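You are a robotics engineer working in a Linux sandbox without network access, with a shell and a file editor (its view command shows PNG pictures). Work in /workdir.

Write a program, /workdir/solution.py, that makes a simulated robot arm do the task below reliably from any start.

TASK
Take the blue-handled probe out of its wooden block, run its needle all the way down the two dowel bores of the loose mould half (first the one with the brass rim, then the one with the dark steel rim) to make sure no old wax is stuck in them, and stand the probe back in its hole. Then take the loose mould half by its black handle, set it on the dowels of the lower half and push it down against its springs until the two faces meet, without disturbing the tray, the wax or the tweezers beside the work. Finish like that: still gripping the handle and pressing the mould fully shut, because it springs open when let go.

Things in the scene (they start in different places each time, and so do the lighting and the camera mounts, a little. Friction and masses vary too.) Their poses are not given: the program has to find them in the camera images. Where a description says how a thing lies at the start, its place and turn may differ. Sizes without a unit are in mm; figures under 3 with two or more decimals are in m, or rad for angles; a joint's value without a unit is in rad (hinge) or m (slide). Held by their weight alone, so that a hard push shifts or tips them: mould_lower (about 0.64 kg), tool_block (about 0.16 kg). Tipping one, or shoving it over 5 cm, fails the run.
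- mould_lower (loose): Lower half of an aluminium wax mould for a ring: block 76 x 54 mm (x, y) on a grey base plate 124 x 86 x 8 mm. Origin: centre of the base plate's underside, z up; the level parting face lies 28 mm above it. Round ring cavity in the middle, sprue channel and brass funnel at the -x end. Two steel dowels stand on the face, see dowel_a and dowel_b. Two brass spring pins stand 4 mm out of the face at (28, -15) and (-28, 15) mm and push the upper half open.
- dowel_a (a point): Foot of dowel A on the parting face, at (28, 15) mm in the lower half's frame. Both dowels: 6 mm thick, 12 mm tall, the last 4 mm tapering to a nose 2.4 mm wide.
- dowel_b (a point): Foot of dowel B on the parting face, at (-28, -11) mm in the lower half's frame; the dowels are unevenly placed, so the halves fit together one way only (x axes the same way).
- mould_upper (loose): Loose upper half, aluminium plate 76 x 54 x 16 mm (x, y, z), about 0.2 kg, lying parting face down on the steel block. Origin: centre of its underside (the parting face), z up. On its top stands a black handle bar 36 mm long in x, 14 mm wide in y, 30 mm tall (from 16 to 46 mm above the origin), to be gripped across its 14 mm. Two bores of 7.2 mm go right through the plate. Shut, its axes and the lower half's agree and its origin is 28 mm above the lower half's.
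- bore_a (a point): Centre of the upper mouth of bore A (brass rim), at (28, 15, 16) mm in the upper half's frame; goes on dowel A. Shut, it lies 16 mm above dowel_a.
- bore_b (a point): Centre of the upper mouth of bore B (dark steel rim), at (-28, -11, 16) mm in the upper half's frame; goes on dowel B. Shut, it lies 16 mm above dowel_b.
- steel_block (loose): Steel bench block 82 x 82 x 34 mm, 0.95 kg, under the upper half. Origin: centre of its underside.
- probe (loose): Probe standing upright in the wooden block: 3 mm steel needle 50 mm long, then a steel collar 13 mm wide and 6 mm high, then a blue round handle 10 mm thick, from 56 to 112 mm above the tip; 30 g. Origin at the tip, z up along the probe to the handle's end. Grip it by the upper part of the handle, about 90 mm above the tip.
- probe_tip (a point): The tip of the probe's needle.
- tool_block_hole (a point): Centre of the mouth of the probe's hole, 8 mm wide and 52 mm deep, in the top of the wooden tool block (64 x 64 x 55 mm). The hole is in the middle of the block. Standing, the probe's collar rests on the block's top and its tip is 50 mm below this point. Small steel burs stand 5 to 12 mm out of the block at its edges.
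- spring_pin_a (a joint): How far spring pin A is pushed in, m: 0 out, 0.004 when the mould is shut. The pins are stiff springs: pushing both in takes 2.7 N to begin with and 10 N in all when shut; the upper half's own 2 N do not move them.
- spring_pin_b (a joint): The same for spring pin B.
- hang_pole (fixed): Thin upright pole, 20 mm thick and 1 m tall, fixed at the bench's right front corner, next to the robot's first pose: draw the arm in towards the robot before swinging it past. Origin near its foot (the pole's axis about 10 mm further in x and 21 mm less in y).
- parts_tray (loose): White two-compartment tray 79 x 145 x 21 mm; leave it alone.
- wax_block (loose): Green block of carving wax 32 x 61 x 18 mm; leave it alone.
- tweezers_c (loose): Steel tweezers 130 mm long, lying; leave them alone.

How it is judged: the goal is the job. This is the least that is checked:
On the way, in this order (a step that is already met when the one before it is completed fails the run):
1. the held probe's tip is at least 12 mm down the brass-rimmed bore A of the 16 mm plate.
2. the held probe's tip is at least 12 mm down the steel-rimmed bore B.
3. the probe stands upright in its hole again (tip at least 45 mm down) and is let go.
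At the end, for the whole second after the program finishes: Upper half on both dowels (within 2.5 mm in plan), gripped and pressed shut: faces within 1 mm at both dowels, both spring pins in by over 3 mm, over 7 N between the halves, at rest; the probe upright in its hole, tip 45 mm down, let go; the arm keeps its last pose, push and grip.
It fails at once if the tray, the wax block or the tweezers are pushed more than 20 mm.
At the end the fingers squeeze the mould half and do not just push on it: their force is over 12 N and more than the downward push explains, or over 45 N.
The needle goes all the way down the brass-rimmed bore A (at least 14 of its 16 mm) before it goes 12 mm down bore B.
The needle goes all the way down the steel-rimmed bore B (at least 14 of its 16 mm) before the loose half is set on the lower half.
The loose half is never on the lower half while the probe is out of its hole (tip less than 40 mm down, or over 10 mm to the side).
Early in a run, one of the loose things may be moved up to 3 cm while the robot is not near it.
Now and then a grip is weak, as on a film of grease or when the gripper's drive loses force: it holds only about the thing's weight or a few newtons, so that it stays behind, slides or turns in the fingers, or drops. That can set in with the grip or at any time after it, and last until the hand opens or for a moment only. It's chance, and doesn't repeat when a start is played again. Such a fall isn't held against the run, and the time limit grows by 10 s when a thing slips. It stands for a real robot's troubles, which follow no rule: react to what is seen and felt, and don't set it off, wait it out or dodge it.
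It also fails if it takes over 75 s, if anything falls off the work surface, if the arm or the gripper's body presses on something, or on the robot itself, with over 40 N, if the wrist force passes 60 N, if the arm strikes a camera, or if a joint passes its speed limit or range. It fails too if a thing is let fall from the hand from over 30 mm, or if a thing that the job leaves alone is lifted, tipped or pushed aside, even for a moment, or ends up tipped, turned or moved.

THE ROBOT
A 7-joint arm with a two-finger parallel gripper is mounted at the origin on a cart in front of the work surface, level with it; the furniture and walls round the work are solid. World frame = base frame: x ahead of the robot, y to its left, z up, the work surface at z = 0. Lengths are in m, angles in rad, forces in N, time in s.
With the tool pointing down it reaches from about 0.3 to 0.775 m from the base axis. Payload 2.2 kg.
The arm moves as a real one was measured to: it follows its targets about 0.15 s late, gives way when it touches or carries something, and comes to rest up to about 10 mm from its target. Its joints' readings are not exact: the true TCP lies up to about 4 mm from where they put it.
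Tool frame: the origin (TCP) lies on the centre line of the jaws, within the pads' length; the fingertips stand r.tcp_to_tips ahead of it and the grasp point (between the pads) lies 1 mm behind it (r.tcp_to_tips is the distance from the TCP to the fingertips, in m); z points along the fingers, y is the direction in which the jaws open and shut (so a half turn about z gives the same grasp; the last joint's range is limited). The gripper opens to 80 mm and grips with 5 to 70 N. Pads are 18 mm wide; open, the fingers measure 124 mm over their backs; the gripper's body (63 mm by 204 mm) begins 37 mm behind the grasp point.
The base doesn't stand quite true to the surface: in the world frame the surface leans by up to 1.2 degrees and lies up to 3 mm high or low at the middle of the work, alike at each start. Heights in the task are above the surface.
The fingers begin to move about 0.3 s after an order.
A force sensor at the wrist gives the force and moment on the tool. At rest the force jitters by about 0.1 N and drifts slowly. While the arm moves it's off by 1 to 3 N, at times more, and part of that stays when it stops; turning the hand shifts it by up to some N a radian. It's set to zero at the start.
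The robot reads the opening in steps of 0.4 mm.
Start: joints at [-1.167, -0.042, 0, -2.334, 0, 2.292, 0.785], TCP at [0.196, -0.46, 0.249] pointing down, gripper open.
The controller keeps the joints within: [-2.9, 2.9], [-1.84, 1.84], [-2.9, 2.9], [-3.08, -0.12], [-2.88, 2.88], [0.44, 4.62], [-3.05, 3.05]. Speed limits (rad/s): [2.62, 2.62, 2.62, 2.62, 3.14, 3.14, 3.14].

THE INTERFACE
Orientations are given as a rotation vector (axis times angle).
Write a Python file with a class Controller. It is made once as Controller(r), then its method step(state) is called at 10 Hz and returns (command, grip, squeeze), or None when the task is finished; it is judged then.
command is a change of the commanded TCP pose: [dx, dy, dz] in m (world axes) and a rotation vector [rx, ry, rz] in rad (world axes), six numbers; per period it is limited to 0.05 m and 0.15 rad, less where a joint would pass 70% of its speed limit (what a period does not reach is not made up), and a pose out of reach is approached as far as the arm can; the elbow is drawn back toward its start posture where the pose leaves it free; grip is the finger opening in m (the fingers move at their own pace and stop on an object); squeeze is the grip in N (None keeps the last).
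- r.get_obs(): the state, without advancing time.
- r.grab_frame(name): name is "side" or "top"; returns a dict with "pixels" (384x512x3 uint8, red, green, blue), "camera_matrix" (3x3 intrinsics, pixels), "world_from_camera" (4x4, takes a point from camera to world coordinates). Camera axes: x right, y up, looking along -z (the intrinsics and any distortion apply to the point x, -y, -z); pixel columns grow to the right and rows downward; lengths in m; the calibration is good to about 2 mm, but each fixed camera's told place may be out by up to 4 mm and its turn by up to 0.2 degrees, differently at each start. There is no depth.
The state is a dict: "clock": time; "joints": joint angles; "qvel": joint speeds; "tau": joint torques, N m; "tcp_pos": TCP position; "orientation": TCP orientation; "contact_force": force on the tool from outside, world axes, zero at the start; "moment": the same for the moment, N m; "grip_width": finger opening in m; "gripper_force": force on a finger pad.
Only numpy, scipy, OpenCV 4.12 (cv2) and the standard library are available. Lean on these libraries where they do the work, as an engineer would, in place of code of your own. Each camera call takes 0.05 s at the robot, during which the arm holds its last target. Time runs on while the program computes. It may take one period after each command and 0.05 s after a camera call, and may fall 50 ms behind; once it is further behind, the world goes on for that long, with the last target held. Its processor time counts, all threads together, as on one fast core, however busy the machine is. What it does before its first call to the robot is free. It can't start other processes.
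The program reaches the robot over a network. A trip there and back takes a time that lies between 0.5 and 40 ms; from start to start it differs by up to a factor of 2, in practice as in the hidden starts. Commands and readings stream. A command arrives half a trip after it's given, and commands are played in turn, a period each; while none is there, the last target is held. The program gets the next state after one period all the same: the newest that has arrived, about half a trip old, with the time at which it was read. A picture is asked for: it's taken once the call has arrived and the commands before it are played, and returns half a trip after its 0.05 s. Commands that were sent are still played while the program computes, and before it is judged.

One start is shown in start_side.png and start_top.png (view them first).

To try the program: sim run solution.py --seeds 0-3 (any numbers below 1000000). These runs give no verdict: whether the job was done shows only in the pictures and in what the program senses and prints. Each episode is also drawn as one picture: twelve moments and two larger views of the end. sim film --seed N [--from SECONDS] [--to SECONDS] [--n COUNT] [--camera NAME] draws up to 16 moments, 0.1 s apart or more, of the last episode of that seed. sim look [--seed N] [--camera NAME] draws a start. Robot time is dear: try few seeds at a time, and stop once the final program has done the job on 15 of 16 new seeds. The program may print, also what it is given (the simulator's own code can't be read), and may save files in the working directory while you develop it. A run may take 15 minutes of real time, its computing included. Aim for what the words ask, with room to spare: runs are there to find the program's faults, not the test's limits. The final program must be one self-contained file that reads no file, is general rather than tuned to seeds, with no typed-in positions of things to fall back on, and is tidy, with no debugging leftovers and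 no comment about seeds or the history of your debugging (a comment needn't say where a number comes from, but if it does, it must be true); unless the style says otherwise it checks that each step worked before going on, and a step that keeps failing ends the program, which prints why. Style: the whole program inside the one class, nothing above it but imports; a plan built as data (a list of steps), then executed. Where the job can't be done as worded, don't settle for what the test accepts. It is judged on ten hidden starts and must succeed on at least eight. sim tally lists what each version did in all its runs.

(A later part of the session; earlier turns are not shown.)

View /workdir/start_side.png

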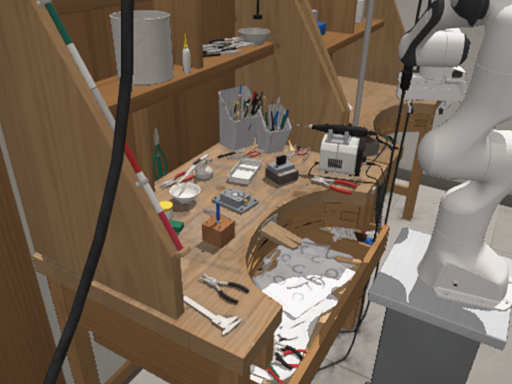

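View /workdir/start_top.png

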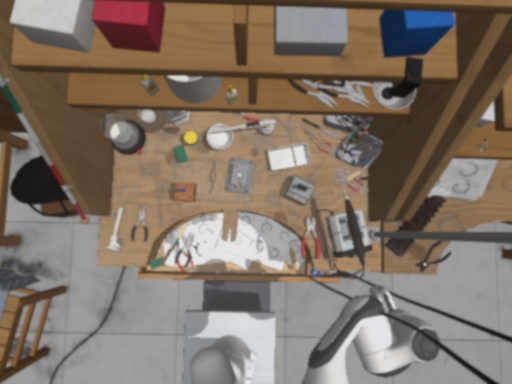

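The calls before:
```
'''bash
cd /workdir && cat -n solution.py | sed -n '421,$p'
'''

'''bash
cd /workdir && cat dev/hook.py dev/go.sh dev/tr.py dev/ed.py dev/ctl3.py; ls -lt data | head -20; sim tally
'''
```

```text
   421	
   422	    # ------------------------------------------------------------------ motion
   423	
   424	    def wait(self, periods):
   425	        for _ in range(periods):
   426	            yield
   427	            self.check_grip()
   428	
   429	    def move(self, *waypoints, speed=0.3, stop=True):
   430	        """Moves the aim through the waypoints, with rounded corners and, if `stop`, gentle ends."""
   431	        self.touching, self.push = False, 0.0
   432	        points, last = [self.coordinates(self.aim)], self.coordinates(self.aim)
   433	        for waypoint in waypoints:
   434	            goal = self.coordinates(waypoint)
   435	            periods = 10 * max(np.linalg.norm((goal - last)[:3]) / speed,
   436	                               np.linalg.norm((goal - last)[3:]) / 1.25)
   437	            if periods > 0.01:
   438	                points += list(np.linspace(last, goal, int(np.ceil(periods)) + 1)[1:])
   439	            last = goal
   440	        window = min(4 if stop else 1, len(points) - 1)
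   441	        if not window:
   442	            return
   443	        points = np.array([points[0]] * (window - 1) + points[1:] + [last] * (window - 1))
   444	        for i in range(len(points) - window + 1):
   445	            self.aim = self.pose(*points[i:i + window].mean(axis=0))
   446	            yield from self.wait(1)
   447	
   448	    def settle(self, tolerance=0.0006):
   449	        """Waits, for a second at most, until the working point has come to its aim."""
   450	        for period in range(10):
   451	            yield from self.wait(1)
   452	            error = self.working_error(self.aim)
   453	            if (period >= 1 and np.linalg.norm(error * [1, 1, 0.4]) < tolerance
   454	                    and np.linalg.norm(self.jacobian[:3] @ self.state["qvel"]) < 8 * tolerance):
   455	                return
   456	
   457	    def working_error(self, aim):
   458	        point = [0, 0, -self.GRIP_HEIGHT[self.held], 1]
   459	        return ((aim - self.hand()) @ point)[:3]
   460	
   461	    def servo(self):
   462	        """The command that brings the hand to its aim, making up for friction and load."""
   463	        self.past_aims = self.past_aims[1:] + [self.aim]
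   464	        inverse = np.linalg.pinv(self.jacobian)
   465	        error = self.difference(self.aim, self.hand())
   466	        ahead = (error + 1.5 * self.difference(self.aim, self.past_aims[-2])
   467	                 - 0.1 * self.jacobian @ self.state["qvel"])
   468	        elbow_drift = -0.2 * self.state["joints"][2] * (np.eye(7) - inverse @ self.jacobian)[:, 2]
   469	        wrench = inverse.T @ (self.FRICTION * np.clip((inverse @ ahead + elbow_drift) / self.FRICTION_RAMP, -1, 1))
   470	        wrench[2] += self.WEIGHT[self.held] - self.push
   471	        give = np.linalg.solve(self.TOOL_STIFFNESS + inverse.T @ self.JOINT_STIFFNESS @ inverse, wrench)
   472	
   473	        travel = self.difference(self.aim, self.past_aims[0])
   474	        if np.linalg.norm(travel * [1, 1, 1, 0.2, 0.2, 0.2]) < 0.012 and not self.touching:
   475	            limit = np.array([0.002] * 3 + [0.008] * 3)
   476	            lasting = np.clip(np.r_[self.working_error(self.past_aims[2]), error[3:]], -limit, limit)
   477	            self.trim = np.clip(self.trim + [0.15, 0.15, 0.05, 0.03, 0.03, 0.1] * lasting, -3 * limit, 3 * limit)
   478	        give += self.trim
   479	
   480	        goal = self.shifted(self.aim, give - self.jacobian @ self.x[self.at["joints"]])
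   481	        command = self.difference(goal, self.target)
   482	        command[:3] /= max(1.0, np.linalg.norm(command[:3]) / 0.048)
   483	        command[3:] /= max(1.0, np.linalg.norm(command[3:]) / 0.145)
   484	        self.target = self.shifted(self.target, command)
   485	        return command
   486	
   487	    def sense(self, state):
   488	        self.state = state
   489	        self.forces = self.forces[-9:] + [np.r_[state["contact_force"], state["moment"]]]
   490	        T, origins, axes = np.eye(4), [], []
   491	        for (a, d, twist), angle in zip(self.LINKS, state["joints"]):
   492	            T = T @ self.pose(x=a, roll=twist * np.pi / 2) @ self.pose(z=d, yaw=angle)
   493	            origins.append(T[:3, 3])
   494	            axes.append(T[:3, 2])
   495	        self.origins, self.axes = np.array(origins), np.array(axes)
   496	        self.reading = self.shifted(self.pose(roll=np.pi), np.r_[state["tcp_pos"], 0, 0, 0])
   497	        self.reading[:3, :3] = (Rotation.from_rotvec(state["orientation"]).as_matrix()
   498	                                @ self.reading[:3, :3])
   499	        self.jacobian = np.vstack([np.cross(self.axes, state["tcp_pos"] - self.origins).T,
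   500	                                   self.axes.T])
   501	
   502	    # ------------------------------------------------------------------ geometry
   503	
   504	    @staticmethod
   505	    def pose(x=0.0, y=0.0, z=0.0, yaw=0.0, roll=0.0, pitch=0.0):
   506	        T = np.eye(4)
   507	        c, s = np.cos(yaw), np.sin(yaw)
   508	        T[:2, :2] = [[c, -s], [s, c]]
   509	        if roll or pitch:
   510	            T[:3, :3] = cv2.Rodrigues(np.array([roll, pitch, 0.0]))[0] @ T[:3, :3]
   511	        T[:3, 3] = x, y, z
   512	        return T
   513	
   514	    @staticmethod
   515	    def shifted(T, twist):
   516	        """T moved and turned about its own origin, in world axes."""
   517	        T = T.copy()
   518	        T[:3, 3] += twist[:3]
   519	        T[:3, :3] = cv2.Rodrigues(np.asarray(twist[3:], float))[0] @ T[:3, :3]
   520	        return T
   521	
   522	    @staticmethod
   523	    def difference(A, B):
   524	        return np.r_[A[:3, 3] - B[:3, 3], Rotation.from_matrix(A[:3, :3] @ B[:3, :3].T).as_rotvec()]
   525	
   526	    @staticmethod
   527	    def yaw(T):
   528	        return np.arctan2(T[1, 0], T[0, 0])
   529	
   530	    @staticmethod
   531	    def apply(T, points):
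   532	        return np.asarray(points) @ T[:3, :3].T + T[:3, 3]
   533	
   534	    def raised(self, T, height):
   535	        return self.pose(z=height) @ T
   536	
   537	    def turned(self, T, yaw):
   538	        return T @ self.pose(yaw=yaw - self.yaw(T))
   539	
   540	    def last_joint(self, T):
   541	        """The last joint's angle with the hand at T."""
   542	        return (np.arctan2(T[1, 3], T[0, 3]) - self.yaw(T) + 1.25 * np.pi) % (2 * np.pi) - np.pi
   543	
   544	    def coordinates(self, T):
   545	        """The arguments of pose() for T, with the yaw unwrapped to suit the last joint."""
   546	        yaw = np.arctan2(T[1, 3], T[0, 3]) + np.pi / 4 - self.last_joint(T)
   547	        lean = Rotation.from_matrix(T[:3, :3] @ self.pose(yaw=-yaw)[:3, :3]).as_rotvec()
   548	        return np.r_[T[:3, 3], yaw + lean[2], lean[:2]]
   549	
   550	    # ------------------------------------------------------------------ the estimate
   551	
   552	    def value(self, name, x=None):
   553	        return (self.x if x is None else x)[self.at[name]]
   554	
   555	    def surface(self, x=None):
   556	        z, roll, pitch = self.value("surface", x)
   557	        return self.pose(x=0.6, z=z, roll=roll, pitch=pitch) @ self.pose(x=-0.6)
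   558	
   559	    def part(self, name, x=None):
   560	        px, py, yaw, height = self.value(name, x)
   561	        return self.surface(x) @ self.pose(px, py, height, yaw)
   562	
   563	    def hole(self, x=None):
   564	        """The pose of the probe standing in its hole."""
   565	        return self.turned(self.part("block", x) @ self.pose(z=self.BLOCK - self.NEEDLE), self.PROBE_YAW)
   566	
   567	    def shut(self, x=None):
   568	        """The pose of the loose half with the mould shut."""
   569	        return self.part("lower", x) @ self.pose(z=self.FACE)
   570	
   571	    def hand(self, x=None):
   572	        return self.shifted(self.reading, self.jacobian @ self.value("joints", x))
   573	
   574	    def in_hand(self, x=None):
   575	        px, py, pz, roll, pitch, yaw = self.value("held", x)
   576	        return self.pose(px, py, pz, yaw, roll, pitch) @ self.pose(z=-self.GRIP_HEIGHT[self.held])
   577	
   578	    def held_pose(self, x=None):
   579	        return self.hand(x) @ self.in_hand(x)
   580	
   581	    def hand_for(self, pose):
   582	        return pose @ np.linalg.inv(self.in_hand())
   583	
   584	    def reset(self, name, values, sigmas):
   585	        i = self.at[name]
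   586	        self.x[i] = values
   587	        self.cov[i, :] = self.cov[:, i] = 0
   588	        self.loosen(name, sigmas)
   589	
   590	    def loosen(self, name, sigmas):
   591	        self.cov[self.at[name], self.at[name]] += np.square(sigmas)
   592	
   593	    def forget(self, name):
   594	        self.seen = {key: marks for key, marks in self.seen.items() if key[0] != name}
   595	
   596	    def fuse(self, residual, sigmas, gate=np.inf):
   597	        """Kalman update for residual(x) = 0. Refused if it is over `gate` deviations off."""
   598	        x = self.x
   599	        for iteration in range(2):
   600	            r = residual(x)
   601	            H = np.array([residual(x + step) - r for step in np.eye(len(x)) * 1e-5]).T / 1e-5
   602	            S = H @ self.cov @ H.T + np.diag(np.square(sigmas) * np.ones(len(r)))
   603	            if not iteration and r @ np.linalg.solve(S, r) > gate ** 2:
   604	                return False
   605	            gain = np.linalg.solve(S, H @ self.cov).T
   606	            previous, x = x, self.x - gain @ (r + H @ (self.x - x))
   607	            if np.abs(x - previous).max() < 0.03:
   608	                break
   609	        self.x = x
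   610	        self.cov = self.cov - gain @ S @ gain.T
   611	        return True
   612	
   613	    def fuse_seat(self, seat, sigmas, lean=1.0):
   614	        """Uses the fact that the held thing is at seat(x)."""
   615	        def residual(x):
   616	            offset = self.held_pose(x) - seat(x)
   617	            return np.r_[offset[:3, 3], offset[:2, 2]]
   618	        self.fuse(residual, np.r_[sigmas, lean, lean])
   619	
   620	    def fuse_grasp_of_half(self):
   621	        """The jaws centre and square the handle; along it, its place and pitch stay as they were."""
   622	        def residual(x):
   623	            relative = np.linalg.inv(self.part("upper", x)) @ self.held_pose(x)
   624	            return np.r_[(relative @ [0, 0, self.GRIP_HEIGHT["upper"], 1])[0], relative[2, 3], relative[0, 2]]
   625	        self.fuse(residual, [0.0003, 0.0003, 0.003])
   626	
   627	    # ------------------------------------------------------------------ seeing
   628	
   629	    def snap(self, *cameras):
   630	        for camera in cameras:
   631	            self.frames[camera] = self.r.grab_frame(camera)
   632	        self.sense(self.r.get_obs())
   633	
   634	    def project(self, camera, points, x=None):
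   635	        frame = self.frames[camera]
   636	        T = self.shifted(frame["world_from_camera"], self.value(camera, x))
   637	        rays = ((points - T[:3, 3]) @ T[:3, :3] * [1, -1, -1]) @ frame["camera_matrix"].T
   638	        return rays[..., :2] / rays[..., 2:]
   639	
   640	    def arm_mask(self, camera):
   641	        """The pixels that the arm may cover."""
   642	        mask = np.zeros(self.frames[camera]["pixels"].shape[:2], np.uint8)
   643	        hand, joint = self.hand(), self.origins
   644	        aside = 0.075 * self.axes[5]
   645	        for a, b, radius in ((joint[1], joint[3], 0.09), (joint[3], joint[5], 0.06),
   646	                             (joint[3] - aside / 2, joint[5] - aside, 0.05),
   647	                             (joint[5] + aside / 4, joint[5] - aside, 0.055),
   648	                             (*self.apply(hand, [[0, 0, 0.11], [0, 0, 0.27]]), 0.05)):
   649	            ball = np.vstack([np.eye(3), -np.eye(3), np.mgrid[-1:2:2, -1:2:2, -1:2:2].reshape(3, -1).T * 0.58])
   650	            self.fill(mask, self.project(camera, np.vstack([a + radius * ball, b + radius * ball])))
   651	        fingers = self.state["grip_width"] / 2
   652	        for x, y, low, high in ((0.032, 0.103, 0.037, 0.1), (0.011, fingers + 0.013, -0.009, 0.04)):
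   653	            corners = [[i * x, j * y, z] for i in (-1, 1) for j in (-1, 1) for z in (low, high)]
   654	            self.fill(mask, self.project(camera, self.apply(hand, corners)))
   655	        return mask
   656	
   657	    @staticmethod
   658	    def fill(image, points, value=1):
   659	        hull = cv2.convexHull(np.rint(points * 16).astype(np.int32))
   660	        cv2.fillConvexPoly(image, hull, value, cv2.LINE_8, 4)
   661	
   662	    def scene(self, name, height, p):
   663	        """The models that show where a part is: p is its x, y, turn, then those of its companion."""
   664	        surface = self.surface()
   665	        parts = [(name, surface @ self.pose(p[0], p[1], height, p[2]))]
   666	        if len(p) == 6:
   667	            parts.insert(0, ("steel", surface @ self.pose(p[0] + p[3], p[1] + p[4], 0, p[2] + p[5])))
   668	        elif len(p) == 5 and self.probe_in_block:
   669	            parts.append(("head", surface @ self.pose(p[0] + p[3], p[1] + p[4], self.BLOCK - self.NEEDLE)))
   670	        return parts
   671	
   672	    def fit_part(self, name, camera, height, p, reach, iterations=10):
   673	        """Matches a part within `reach` pixels of p, then refines. Returns p and a score."""
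   674	        p = np.array(p, float)
   675	        place = lambda p: self.scene(name, height, p)
   676	        p[:2] += self.match(camera, place(p), reach, np.eye(3)[:2])
   677	        steps = np.array([0.001, 0.001, 0.025] * 2)[:len(p)]
   678	        return self.fit(camera, place, p, steps, iterations)
   679	
   680	    def find(self, name):
   681	        """Searches the whole bench for a part. The loose half need not be on its steel block."""
   682	        tries = []
   683	        for px, py, yaw in self.candidates(name):
   684	            starts = [(0.0, [px, py, yaw + flip]) for flip in (0, np.pi)]
   685	            if name == "block":
   686	                starts = [(0.0, [px, py, yaw, 0, 0])]
   687	            elif name == "upper":
   688	                on_steel = [(self.STEEL, p + [side * np.sin(yaw), -side * np.cos(yaw), 0])
   689	                            for _, p in starts for side in (-0.009, 0.009)]
   690	                starts = on_steel if self.half_stand is None else [(self.STEEL / 2, p) for _, p in starts]
   691	            tries += [(*self.fit_part(name, "top", height, p, 5, 4), height) for height, p in starts]
   692	            if max(score for _, score, _ in tries) > 0.65:
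   693	                break
   694	        p, _, height = max(tries, key=lambda t: t[1])
   695	        self.reset(name, [*p[:3], height], self.PRIORS[name])
   696	        if name == "upper" and len(p) == 3:
   697	            self.loosen(name, [0, 0, 0, 0.02])
   698	        self.beside[name] = p[3:]
   699	        self.forget(name)
< truncated lines 280-361 >
...if needle_clear else 3.0, 5.0, 0.25, 0.4]
   782	        def residual(x):
   783	            return (self.project("side", self.apply(self.held_pose(x), marks), x) - pixels).ravel()
   784	        self.loosen("held", [0.0001, 0, 0.0002, 0, 0.001, 0])
   785	        if score < 0.2 or self.fuse(residual, sigmas, gate=4.5):
   786	            return False
   787	        self.say("the probe has slipped in the fingers")
   788	        self.loosen("held", [0.0005, 0, 0.015, 0, 0.01, 0])
   789	        if not self.fuse(residual, sigmas, gate=3):
   790	            self.loosen("held", [0.001, 0, 0, 0, 0.2, 0])
   791	            self.fuse(residual, sigmas)
   792	        return True
   793	
   794	    def shows_blue(self, probe):
   795	        """Whether the side camera sees the handle's blue begin just above the collar of this pose."""
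   796	        uv = self.project("side", self.apply(probe, [[[0, 0, z] for z in (0.04, 0.045, 0.06, 0.064)]]))
   797	        blue = cv2.remap(self.blueness("side"), np.float32(uv), None, cv2.INTER_LINEAR)[0]
   798	        return blue[2:].mean() > blue[:2].mean() + 0.25 and blue[2:].mean() > 0.2
   799	
   800	    def blue_in_hand(self):
   801	        """Of the poses the probe can slip to, the one whose handle best covers blue pixels."""
   802	        across, slide, pitch = (a.reshape(-1, 1) for a in np.meshgrid(
   803	            np.linspace(-0.008, 0.008, 5), np.arange(-0.03, 0.022, 0.002), np.arange(-1.2, 1.21, 0.06)))
   804	        along = np.array([0.044, 0.048, 0.052, 0.059, 0.063, 0.067, 0.072, 0.078]) - self.GRIP_HEIGHT["probe"]
   805	        points = np.dstack([across + (slide + along) * np.sin(pitch), 0 * (slide + along),
   806	                            (slide + along) * np.cos(pitch)])
   807	        uv = np.float32(self.project("side", self.apply(self.hand(), points)))
   808	        blue = cv2.remap(np.clip(self.blueness("side"), 0, 0.6), uv, None, cv2.INTER_LINEAR)
   809	        i = np.argmax(blue @ [-1, -1, -1, 2, 2, 1, 1, 1] - 0.3 * np.abs(pitch[:, 0]))
   810	        return (self.hand() @ self.pose(x=across[i, 0], pitch=pitch[i, 0])
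   811	                @ self.pose(z=slide[i, 0] - self.GRIP_HEIGHT["probe"]))
   812	
   813	    def renew_backdrop(self):
   814	        """Keeps a side picture of the scene as it is behind the arm and the probe."""
   815	        mask = self.arm_mask("side")
   816	        if self.held:
   817	            self.fill(mask, self.project("side", self.apply(self.held_pose(), self.models[self.held][0])))
   818	        clear = cv2.dilate(mask, np.ones((7, 7), np.uint8)) == 0
   819	        self.backdrop = np.where(clear[..., None], self.frames["side"]["pixels"], self.backdrop)
   820	
   821	    # ------------------------------------------------------------------ image processing
   822	
   823	    @staticmethod
   824	    def build_models():
   825	        """Each model is a list of (convex face, colour), in drawing order. Sizes in mm."""
   826	        def box(lx, ly, z0, z1, side, top=None, bevel=0):
   827	            ring = np.array([[1, 1], [-1, 1], [-1, -1], [1, -1]])
   828	            low, high = (np.c_[ring * [lx / 2 - b, ly / 2 - b], [z] * 4] for z, b in ((z0, 0), (z1, bevel)))
   829	            sides = [(np.array([low[i - 1], low[i], high[i], high[i - 1]]), side) for i in range(4)]
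   830	            return sides + ([(high, top)] if top else [])
   831	
   832	        def rod(x, y, diameter, colour, *heights):
   833	            a = np.linspace(0, 2 * np.pi, 20, endpoint=False)
   834	            ring = np.c_[np.cos(a), np.sin(a)] * diameter / 2 + [x, y]
   835	            return [(np.vstack([np.c_[ring, [z] * len(a)] for z in heights]), colour)]
   836	
   837	        alu, shade, dark, black = (160,) * 3, (100,) * 3, (65,) * 3, (35, 33, 32)
   838	        brass, blue = (200, 150, 70), (25, 55, 130)
   839	        screws = [rod(x, y, 8, dark, 8, 11)[0] for x in (-53, 53) for y in (-33, 33)]
   840	        sprue = [(np.array([[-38, -2, 28], [-10, -2, 28], [-10, 2, 28], [-38, 2, 28]]), shade)]
   841	        head = rod(0, 0, 13, (130, 130, 135), 50, 56) + rod(0, 0, 10, blue, 56, 112)
   842	        models = {
   843	            "lower": box(124, 86, 0, 8, (90,) * 3, (148, 150, 150)) + screws + box(76, 54, 8, 28, shade, alu)
   844	            + sprue + rod(0, 0, 24, shade, 28) + rod(0, 0, 17, (200, 198, 195), 28)
   845	            + rod(28, 15, 5.5, shade, 28, 38) + rod(-28, -11, 5.5, shade, 28, 38)
   846	            + rod(28, -15, 6, brass, 28, 32) + rod(-28, 15, 6, brass, 28, 32)
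   847	            + rod(-44, 0, 7, dark, 8, 22) + rod(-44, 0, 11, brass, 23, 31),
   848	            "steel": box(82, 82, 0, 30.5, (65, 58, 54)) + box(82, 82, 30.5, 34, (85, 78, 72), (165, 155, 145), 3.5),
   849	            "upper": box(76, 54, 0, 16, shade, alu) + rod(28, 15, 12, brass, 16) + rod(28, 15, 7.2, shade, 16)
   850	            + rod(-28, -11, 12, (90,) * 3, 16) + rod(-28, -11, 7.2, shade, 16) + box(36, 14, 16, 46, black, black),
   851	            "block": box(64, 64, 0, 55, (105, 62, 38), (180, 110, 65)),
   852	            "head": head + rod(0, 0, 10, (50, 100, 220), 112),
   853	            "probe": rod(0, 0, 3, (110,) * 3, 0, 50) + head,
   854	            "cap": rod(0, 0, 86, (150,) * 3, -18) + rod(0, 0, 68, (80, 78, 78), 0) + rod(0, 0, 44, (85, 82, 82), 3),
   855	        }
   856	        return {name: (np.vstack([face for face, _ in faces]) / 1000,
   857	                       np.cumsum([len(face) for face, _ in faces])[:-1],
   858	                       np.float32([colour for _, colour in faces])) for name, faces in models.items()}
   859	
   860	    def window(self, camera, parts, margin):
   861	        """The corners of the box of pixels round the parts."""
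   862	        uv = np.vstack([self.project(camera, self.apply(T, self.models[name][0])) for name, T in parts])
   863	        size = np.array(self.frames[camera]["pixels"].shape[1::-1])
   864	        return (np.clip(uv.min(axis=0).astype(int) - margin, 16, size - 24),
   865	                np.clip(uv.max(axis=0).astype(int) + margin + 2, 24, size - 16))
   866	
   867	    def paint(self, camera, parts, low, high):
   868	        """A finely sampled picture of the parts' face numbers, 0 for the background."""
   869	        labels = np.zeros((high - low)[::-1] * self.SUBPIXELS, np.uint8)
   870	        label = 0
   871	        for name, T in parts:
   872	            points, splits, _ = self.models[name]
   873	            uv = (self.project(camera, self.apply(T, points)) - low + 0.5) * self.SUBPIXELS - 0.5
   874	            for face in np.split(uv.astype(np.float32), splits):
   875	                label += 1
   876	                if len(face) > 4 or cv2.contourArea(face, True) < 0:
   877	                    self.fill(labels, face, label)
   878	        return labels
   879	
   880	    def shade(self, camera, labels, colours):
   881	        size = np.array(labels.shape[::-1]) // self.SUBPIXELS
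   882	        image = cv2.resize(colours.take(labels, axis=0), size, interpolation=cv2.INTER_AREA)
   883	        return self.blur(image, self.BLUR[camera])
   884	
   885	    @staticmethod
   886	    def blur(image, sigma):
   887	        return cv2.GaussianBlur(image, (0, 0), sigma)
   888	
   889	    def match(self, camera, parts, reach, axes):
   890	        """Template matching: how far along the two `axes` the parts are from where they are placed."""
   891	        def detail(image):
   892	            image = np.log(image.astype(np.float32) + 30)
   893	            return image - 0.9 * self.blur(image, 2.5)
   894	        low, high = self.window(camera, parts, 3)
   895	        labels = self.paint(camera, parts, low, high)
   896	        wood = np.float32([165, 128, 92])
   897	        template = self.shade(camera, labels, np.vstack([wood] + [self.models[n][2] for n, _ in parts]))
   898	        mask = cv2.dilate(cv2.resize((labels > 0).astype(np.uint8), high - low), np.ones((3, 3), np.uint8))
   899	        image = self.frames[camera]["pixels"][low[1] - reach:high[1] + reach, low[0] - reach:high[0] + reach]
   900	        scores = cv2.matchTemplate(detail(image), detail(template), cv2.TM_CCOEFF_NORMED, mask=mask)
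   901	        shift = np.array(cv2.minMaxLoc(scores)[3]) - reach
   902	        origin = parts[-1][1][:3, 3]
   903	        per_metre = (self.project(camera, origin + 0.01 * axes) - self.project(camera, origin)).T / 0.01
   904	        return np.linalg.solve(per_metre, shift)
   905	
   906	    def fit(self, camera, place, p, steps, iterations, backdrop=None, masked=True):
   907	        """Adjusts p until the rendering of place(p) agrees with the picture.
   908	
   909	        The faces' colours and the background are estimated along the way, and the comparison is
   910	        high-passed and robust, so that light, shadows and clutter matter little. Returns p and
   911	        a score (1 is a perfect fit).
   912	        """
   913	        low, high = self.window(camera, place(p), 6)
   914	        crop = np.s_[low[1]:high[1], low[0]:high[0]]
   915	        linear = lambda pixels: ((pixels.astype(np.float32) + 1) / 160) ** self.GAMMA
   916	        image = linear(self.frames[camera]["pixels"][crop])
   917	        behind = np.ones_like(image) if backdrop is None else linear(backdrop[crop]) + 0.03
   918	        usable = 1 - self.arm_mask(camera)[crop] if masked else 1
   919	        nominal = linear(np.vstack([self.models[name][2] for name, _ in place(p)]))
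   920	        faces = len(nominal)
   921	        mix = np.float32([[0.33, 0.33, 0.33], [1, 0, -1], [-0.7, 1.4, -0.7]]).T
   922	
   923	        def features(a):
   924	            a = 2 * np.log(np.maximum(a, 1e-4) ** (1 / self.GAMMA) + 1) @ mix
   925	            return a - 0.8 * self.blur(a, 2.0)
   926	
   927	        def spread(a):
   928	            return self.blur(a, 1.0) + 1e-3 * self.blur(a, 4.0)
   929	
   930	        observed = features(image)
   931	        height, width = image.shape[:2]
   932	        pixel = np.arange(height * width).reshape(height, width).repeat(self.SUBPIXELS, 0).repeat(self.SUBPIXELS, 1)
   933	        weight = np.ones((height, width), np.float32) * usable
   934	        for _ in range(iterations):
   935	            labels = self.paint(camera, place(p), low, high)
   936	            cover = np.bincount((pixel * (faces + 1) + labels).ravel(), minlength=height * width * (faces + 1))
   937	            cover = self.blur(np.float32(cover.reshape(height, width, -1) / self.SUBPIXELS ** 2), self.BLUR[camera])
   938	            outside = np.float32(cover[..., :1] > 0.96)
   939	            background = behind * spread(image * outside) / (spread(behind * outside) + 1e-12)
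   940	            A = cover[..., 1:].reshape(-1, faces)
   941	            weighted = A.T * weight.ravel()
   942	            normal, sums = weighted @ A, weighted @ (image - cover[..., :1] * background).reshape(-1, 3)
   943	            light = sums.sum(axis=0) / ((normal @ nominal).sum(axis=0) + 1e-9)
   944	            colours = np.linalg.solve(normal + 2 * np.eye(faces), sums + 2 * nominal * light)
   945	            table = np.float32(np.vstack([[0, 0, 0, 1], np.c_[colours, np.zeros(faces)]]))
   946	
   947	            def render(q):
   948	                layer = self.shade(camera, self.paint(camera, place(q), low, high), table)
   949	                return features(layer[..., :3] + layer[..., 3:] * background)
   950	
   951	            residual = observed - render(p)
   952	            inside = (1 - outside[..., 0]) * usable
   953	            weight = inside / (1 + np.square(residual / 0.045).sum(axis=2))
   954	            J = np.stack([render(p + d) - render(p - d) for d in np.diag(steps)], axis=-1) / 2
   955	            weighted = (J * weight[..., None, None]).reshape(-1, len(p)).T
   956	            change = np.linalg.solve(weighted @ J.reshape(-1, len(p)) + 1e-3 * np.eye(len(p)),
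   957	                                     weighted @ residual.ravel())
   958	            p = p + np.clip(1.5 * change, -3, 3) * steps
   959	            if np.abs(change).max() < 0.04:
   960	                break
   961	        inside = inside > 0
   962	        if not inside.any():
   963	            return p, 0.0
   964	        loss = lambda a: np.log1p(np.square(a / 0.06).sum(axis=1)).sum()
   965	        return p, 1 - loss(residual[inside]) / loss(observed[inside] - observed[inside].mean(axis=0))
   966	
   967	    def candidates(self, name):
   968	        """The likeliest places and turns of a part, from a plan view of the bench within reach."""
   969	        cell = 0.004
   970	        X, Y = np.mgrid[0.42:0.84:cell, -0.42:0.46:cell]
   971	        z = {"lower": 0.012, "upper": 0.045, "block": self.BLOCK}[name]
   972	        uv = np.float32(self.project("top", np.dstack([X, Y, np.full_like(X, z)])))
   973	        plan = np.log(np.float32(cv2.remap(self.frames["top"]["pixels"], uv, None, cv2.INTER_LINEAR)) + 5)
   974	        light, red = plan.mean(axis=2), plan[..., 0] - plan[..., 1]
   975	        warm = plan[..., 0] - plan[..., 2]
   976	        warm = np.minimum(warm, np.median(warm))
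   977	        u, v = np.mgrid[-21:22, -21:22] * cell * 1000
   978	        turns = np.radians(np.arange(0, 90 if name == "block" else 180, 7.5))
   979	        scores = []
   980	        for turn in turns:
   981	            a, b = u * np.cos(turn) + v * np.sin(turn), v * np.cos(turn) - u * np.sin(turn)
   982	
   983	            def mean(image, outer, inner=(-9, -9)):
   984	                shape = lambda lx, ly: np.clip(np.minimum(lx / 2 - abs(a), ly / 2 - abs(b)) / 4 + 0.5, 0, 1)
   985	                kernel = shape(*outer) - shape(*inner)
   986	                return cv2.filter2D(image, -1, np.float32(kernel / kernel.sum()))
   987	
   988	            if name == "lower":     # a grey plate, not as bright as the tray
   989	                glare = np.maximum(mean(light, (124, 86)) - np.median(light) - 0.25, 0)
   990	                scores.append(mean(warm, (140, 102), (124, 86)) - mean(warm, (124, 86), (100, 62))
   991	                              - mean(warm, (124, 86)) - 0.5 * glare)
   992	            elif name == "upper":   # a dark bar on a grey plate
   993	                scores.append(0.5 * (mean(light, (64, 44), (46, 24)) - mean(light, (36, 14)))
   994	                              - 2 * mean(warm, (76, 54)))
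   995	            else:                   # a square, redder than the bench
   996	                scores.append(2 * mean(red, (64, 64)) - mean(red, (80, 80), (64, 64)))
   997	        best, turn = np.max(scores, axis=0), turns[np.argmax(scores, axis=0)]
   998	        best[(X < 0.48) | (Y < -0.33) | (np.hypot(X, Y) > 0.775)] = -np.inf
   999	        for _ in range(3):
  1000	            i = np.unravel_index(best.argmax(), best.shape)
  1001	            yield X[i], Y[i], turn[i]
  1002	            best[np.hypot(X - X[i], Y - Y[i]) < 0.05] = -np.inf
```

```text


import pickle as _pk, os as _os, time as _tm
_Base = Controller
class Controller(_Base):
    def __init__(s, r):
        s._log=[];s._ev=[];s._n=int(_tm.time())%100000*100+int.from_bytes(_os.urandom(1))%100
        np.set_printoptions(precision=2,suppress=True,linewidth=200)
        super().__init__(r);print('log',s._n)
    def _dump(s):
        _pk.dump((s._log,s._ev),open(f'/workdir/data/run{s._n}.pkl','wb'))
    def step(s,st):
        try:o=super().step(st)
        except Exception:
            s._dump();raise
        s._log.append(dict(st=st,aim=s.aim.copy(),hand=s.hand(),err=s.working_error(s.aim),trim=s.trim.copy(),held=s.held,push=s.push,touch=s.touching,x=s.x.copy(),rest=s.rest,cmd=o[0] if o else np.zeros(6)))
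        if o is None or st['clock']>74 and len(s._log)%10==0:
            s._dump();F=np.mean(s.forces[-4:],0)-s.rest;m=F[3:]+np.cross([0,0,.241],F[:3]);print('F',F[:3],'cop',np.array([-m[1],m[0]])/F[2]*1e3,'h %.1f'%(s.height_above(s.shut())*1e3),'surface',s.value('surface')*1e3,'joints',s.value('joints')*1e3,'held',s.value('held')*1e3)
        return o
    def snap(s,*c):
        super().snap(*c)
        s._ev.append({k:(v.copy() if isinstance(v,(np.ndarray,dict)) else v) for k,v in vars(s).items() if k in('frames','x','cov','state','held','backdrop','seen','beside','probe_in_block','aim')})
    def feel(s,*a):
        o=yield from super().feel(*a);print('       yielded',o and round(o*1e3,1),'h %.1f'%(s.height_above(a[0])*1e3));return o
    def fit(s,cam,place,p,steps,it,*a,**k):
        o=super().fit(cam,place,p,steps,it,*a,**k)
        s._last=(cam,place(p)[-1][0],round(float(o[1]),2),o[0])
        if it>4 and o[1]<.35:print('        low fit',*s._last)
        return o
    def fuse(s,res,sig,gate=np.inf):
        import sys
        r=res(s.x);who=sys._getframe(1).f_code.co_name;ok=super().fuse(res,sig,gate);k=1e3 if who.startswith('fuse') else 1
        if not ok or who=='fuse_seat' or who=='see_probe' and abs(r).max()>.8 or who=='refresh' and s.state['clock']>6 and abs(r).max()>.5:print('       %.1f'%s.state['clock'],'#%d'%(len(s._ev)-1),who,s._last[:3] if k==1 else '',r*k,'->',res(s.x)*k if ok else 'REFUSED')
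        return ok
cat solution.py dev/hook.py > dev/dbg.py; sim run dev/dbg.py --seeds $1
import pickle,sys,numpy as np
from scipy.spatial.transform import Rotation as Rot
np.set_printoptions(precision=1,suppress=True,linewidth=220,floatmode='fixed')
log,ev=pickle.load(open(f'data/run{sys.argv[1]}.pkl','rb'))
a=list(map(float,sys.argv[2:]))
for l in log:
    s=l['st']
    if any(a[i]<=s['clock']<=a[i+1] for i in range(0,len(a),2)):
        F=np.r_[s['contact_force'],s['moment']]-(l['rest'] if l['rest'] is not None else 0)
        print('%.1f'%s['clock'],l['hand'][:3,3]*1e3,'e',l['err']*1e3,Rot.from_matrix(l['aim'][:3,:3]@l['hand'][:3,:3].T).as_rotvec()*1e3,'F',F[:3],(F[3:]*100).round().astype(int),'%.1f %.0f'%(s['grip_width']*1e3,s['gripper_force']),'T'*int(l['touch']))
def edit(pairs,path='/workdir/solution.py'):
    s=open(path).read()
    for a,b in pairs:
        if isinstance(a,tuple):
            i=s.index(a[0]);j=s.index(a[1],i);s=s[:i]+b+s[j:]
        else:
            assert s.count(a)==1,(s.count(a),a);s=s.replace(a,b)
    open(path,'w').write(s)
from kin import *
from multiprocessing import Pool
np.set_printoptions(precision=1,suppress=True,linewidth=200,floatmode='fixed')
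Kq=np.diag([40,30,50,25,35,25,10.]);Kx=np.diag([400,400,400,15,15,15.])
KqB=np.diag([94,90,142,36,81,71,25.]);KxB=np.diag([668,668,668,0,0,0.]);FB=np.array([1.29,2.21,1.72,.99,1.69,2.16,.62])
class Arm:
    def __init__(s,q,f,delay,ds):
        s.q=np.array(q,float);s.v=np.zeros(7);s.qt=s.q.copy();s.f=f;s.hist=[s.q.copy()]*4;s.delay=delay;s.F=np.zeros(6);s.ds=ds
    def step(s,p,R):
        T,J=fk(s.qt);q=s.qt+.07*(np.eye(7)-np.linalg.pinv(J)@J)[:,2]*-s.qt[2]
        for k in range(2):
            T,J=fk(q);q=q+np.linalg.pinv(J)@err(p,R,T)
        s.qt=q;s.hist=s.hist[1:]+[q];H=np.array(s.hist)
        T,J=fk(s.q);K=J.T@KxB@J+KqB;D=(J.T@np.diag([21,21,21,.66,.66,.66])@J+np.diag([15,19,33,11,13,6.7,2.8]))*s.ds
        M=J[:3].T@J[:3]*2.46+np.diag([.4,.6,.4,.3,.1,.1,.06])*3.5;dt=.02;A=M/dt+D
        for i in range(5):
            u=2+((i+1)*dt-s.delay)/.1;k=min(int(u),2);qt=H[k]+(H[k+1]-H[k])*(u-k)
            b=M@s.v/dt+K@(qt-s.q)+J.T@s.F;v=s.v.copy()
            for it in range(7):
                for j in range(7):
                    r=b[j]-A[j]@v+A[j,j]*v[j];v[j]=(max(r-s.f[j],0)+min(r+s.f[j],0))/A[j,j]
            s.v=v;s.q=s.q+v*dt
FR=np.array([.75,.95,.55,.68,.8,.98,.3])
def run(seed,ff=1.,eps=.003,ki=.15,lag=2,tv=0.1,kd=0.,verbose=False,lead=0.,kv=.15,kr=.1,kp=0.,B=0):
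    Kx_,Kq_,FR_=(KxB,KqB,FB) if B else (Kx,Kq,FR)
    rng=np.random.default_rng(seed);k=rng.uniform(.85,1.15,7)*rng.uniform(.85,1.15)
    a=Arm([-.1+rng.uniform(-.2,.3),.2,rng.uniform(-.15,.15),-2.2,0,2.4,-.8],FB*k,rng.uniform(.08,.11),rng.uniform(.85,1.1))
    T,_=fk(a.q);R=Rot.from_euler('xz',[np.pi,np.pi/2]).as_matrix();p=T[:3,3].copy();bias=rng.normal(0,.0007,3)
    ref=[];tags=[]
    def go(d,n,tag,lin=False):
        p0=ref[-1] if ref else p
        for i in range(1,n+1):
            u=i/n;ref.append(p0+np.array(d)*(u if lin else u*u*(3-2*u)));tags.append(tag)
    go([0,0,0],10,'mv');go([.03,.1,0],12,'mv');go([0,0,0],5,'hold');go([0,0,0],2,'still');go([0,0,-.033],7,'mv');go([0,0,0],4,'hold');go([0,0,-.009],5,'app',1);go([0,0,-.016],9,'in',1)
    for d in([.003,0],[-.003,.003]):
        go([0,0,.008],3,'up');go([*d,0],3,'side');go([0,0,0],3,'hold');go([0,0,-.005],3,'app',1);go([0,0,-.004],3,'in',1)
    go([0,0,.02],5,'out',1);go([0,0,.03],4,'mv',1);go([.05,.03,0],8,'mv');go([0,0,0],5,'hold');go([0,0,0],2,'still');go([0,0,-.033],7,'mv');go([0,0,0],4,'hold');go([0,0,-.009],5,'app',1);go([0,0,-.016],9,'in',1);go([0,0,0],4,'hold');go([0,0,0],10,'still')
    I=np.zeros(6);E=[];Vs=[]
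    for i,x in enumerate(ref):
        q=a.q;T,J=fk(q);Jp=np.linalg.pinv(J)
        e=err(x,R,T);ed=err(ref[max(i-lag,0)],R,T);v=np.r_[(x-ref[max(i-1,0)])*10,0,0,0]
        dq=Jp@(e+kv*v-tv*J@a.v)-.2*q[2]*(np.eye(7)-Jp@J)[:,2]
        w=Jp.T@(np.array(ff)*FR_*np.clip(dq/np.array(eps),-1,1))
        w+=kd*(Jp.T@np.diag([6,7,14,5.5,8,2.8,1.8])@Jp+np.diag([15,15,15,1,1,1]))@v
        off=np.linalg.solve(Kx_+Jp.T@Kq_@Jp,w)
        sp=np.linalg.norm(x-ref[max(i-4,0)])
        ed[:3]+=np.cross(ed[3:],[0,0,-.09])
        if sp<.012:I[:3]+=ki*np.clip(ed[:3],-.002,.002)*[1,1,.3];I[3:]+=kr*np.clip(ed[3:],-.005,.005)*[.3,.3,1]
        c=off+I+lead*v;c[:3]+=x+bias+kp*np.clip(ed[:3],-.003,.003)*[1,1,0]*(sp<.012)
        a.step(c[:3],Rot.from_rotvec(c[3:]).as_matrix()@R)
        T,_=fk(a.q);tip=T[:3,3]+.09*T[:3,2]-(x+[0,0,-.09]);E.append(tip);Vs.append(np.linalg.norm(J[:3]@a.v))
        if verbose:print(tags[i],tip*1e3,I[:3]*1e3,err(x,R,T)[3:]*1e3)
    E=np.array(E)*1e3;tags=np.array(tags);n=np.linalg.norm(E[:,:2],axis=1)
    return n[tags=='in'].mean(),n[tags=='in'].max(),n[tags=='out'].max(),np.array(Vs)[tags=='still'].mean()*1e3,n[tags=='still'].mean()
def ev(kw):return kw,np.mean([run(s,**kw) for s in range(8)],0)
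if __name__=='__main__':
  e=[.008,.003,.008,.003,.003,.003,.003];f=[.7,1,.7,1,1,1,1]
  L=[dict(B=B,**k) for B in(0,1) for k in(dict(),dict(eps=e),dict(ff=f),dict(eps=e,tv=.06),dict(eps=e,ff=.9),dict(eps=e,ff=1.1),dict(eps=e,kv=.3),dict(eps=e,ki=.1))]
  for kw,r in Pool(4).map(ev,L):print(kw,r*10)
total 257420
-rw-r--r-- 1 agent agent 12576197 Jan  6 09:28 run2766072.pkl
-rw-r--r-- 1 agent agent 12529727 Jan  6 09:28 run2765664.pkl
-rw-r--r-- 1 agent agent 14456621 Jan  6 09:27 run2758659.pkl
-rw-r--r-- 1 agent agent 12531447 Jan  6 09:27 run2758685.pkl
-rw-r--r-- 1 agent agent 12526858 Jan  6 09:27 run2758658.pkl
-rw-r--r-- 1 agent agent 12522674 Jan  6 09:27 run2758613.pkl
-rw-r--r-- 1 agent agent 47518547 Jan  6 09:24 run2736617.pkl
-rw-r--r-- 1 agent agent 14302265 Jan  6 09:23 run2736637.pkl
-rw-r--r-- 1 agent agent 14312776 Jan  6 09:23 run2736687.pkl
-rw-r--r-- 1 agent agent  4784808 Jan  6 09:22 run2733351.pkl
-rw-r--r-- 1 agent agent  4784808 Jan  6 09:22 run2733344.pkl
-rw-r--r-- 1 agent agent  4784808 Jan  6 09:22 run2733310.pkl
-rw-r--r-- 1 agent agent 16741221 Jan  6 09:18 run100.pkl
-rw-r--r-- 1 agent agent 16741221 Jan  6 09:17 run1.pkl
-rw-r--r-- 1 agent agent 17921413 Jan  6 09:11 run0.pkl
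-rw-r--r-- 1 agent agent 13218509 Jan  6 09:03 exp1.pkl
-rw-r--r-- 1 agent agent     7974 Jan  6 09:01 R.pkl
-rw-r--r-- 1 agent agent  1180508 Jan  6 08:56 g14.pkl
-rw-r--r-- 1 agent agent  1180508 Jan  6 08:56 g13.pkl
version 1, dev/grab.py: 2 runs, on seeds 0-1; peak wrist force 0 N, highest fall 0 mm, largest shift of a thing to be left alone 0 mm
version 2, dev/grab.py: 13 runs, on seeds 2-14; peak wrist force 0 N, highest fall 0 mm, largest shift of a thing to be left alone 0 mm
version 3, dev/exp1.py: 1 runs, on seeds 6; peak wrist force 15 N, highest fall 0 mm, largest shift of a thing to be left alone 0 mm
version 4, dev/dbg.py: 1 runs, on seeds 6; peak wrist force 26 N, highest fall 0 mm, largest shift of a thing to be left alone 0 mm
version 5, dev/dbg.py: 3 runs, on seeds 0-2; peak wrist force 44 N, highest fall 0 mm, largest shift of a thing to be left alone 0 mm
version 6, dev/dbg.py: 3 runs, on seeds 3-5; peak wrist force 0 N, highest fall 0 mm, largest shift of a thing to be left alone 0 mm
version 7, dev/dbg.py: 3 runs, on seeds 3-5; peak wrist force 28 N, highest fall 0 mm, largest shift of a thing to be left alone 0 mm
version 8, dev/dbg.py: 6 runs, on seeds 7-12; peak wrist force 29 N, highest fall 0 mm, largest shift of a thing to be left alone 0 mm
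The program as it stands hasn't run.
```

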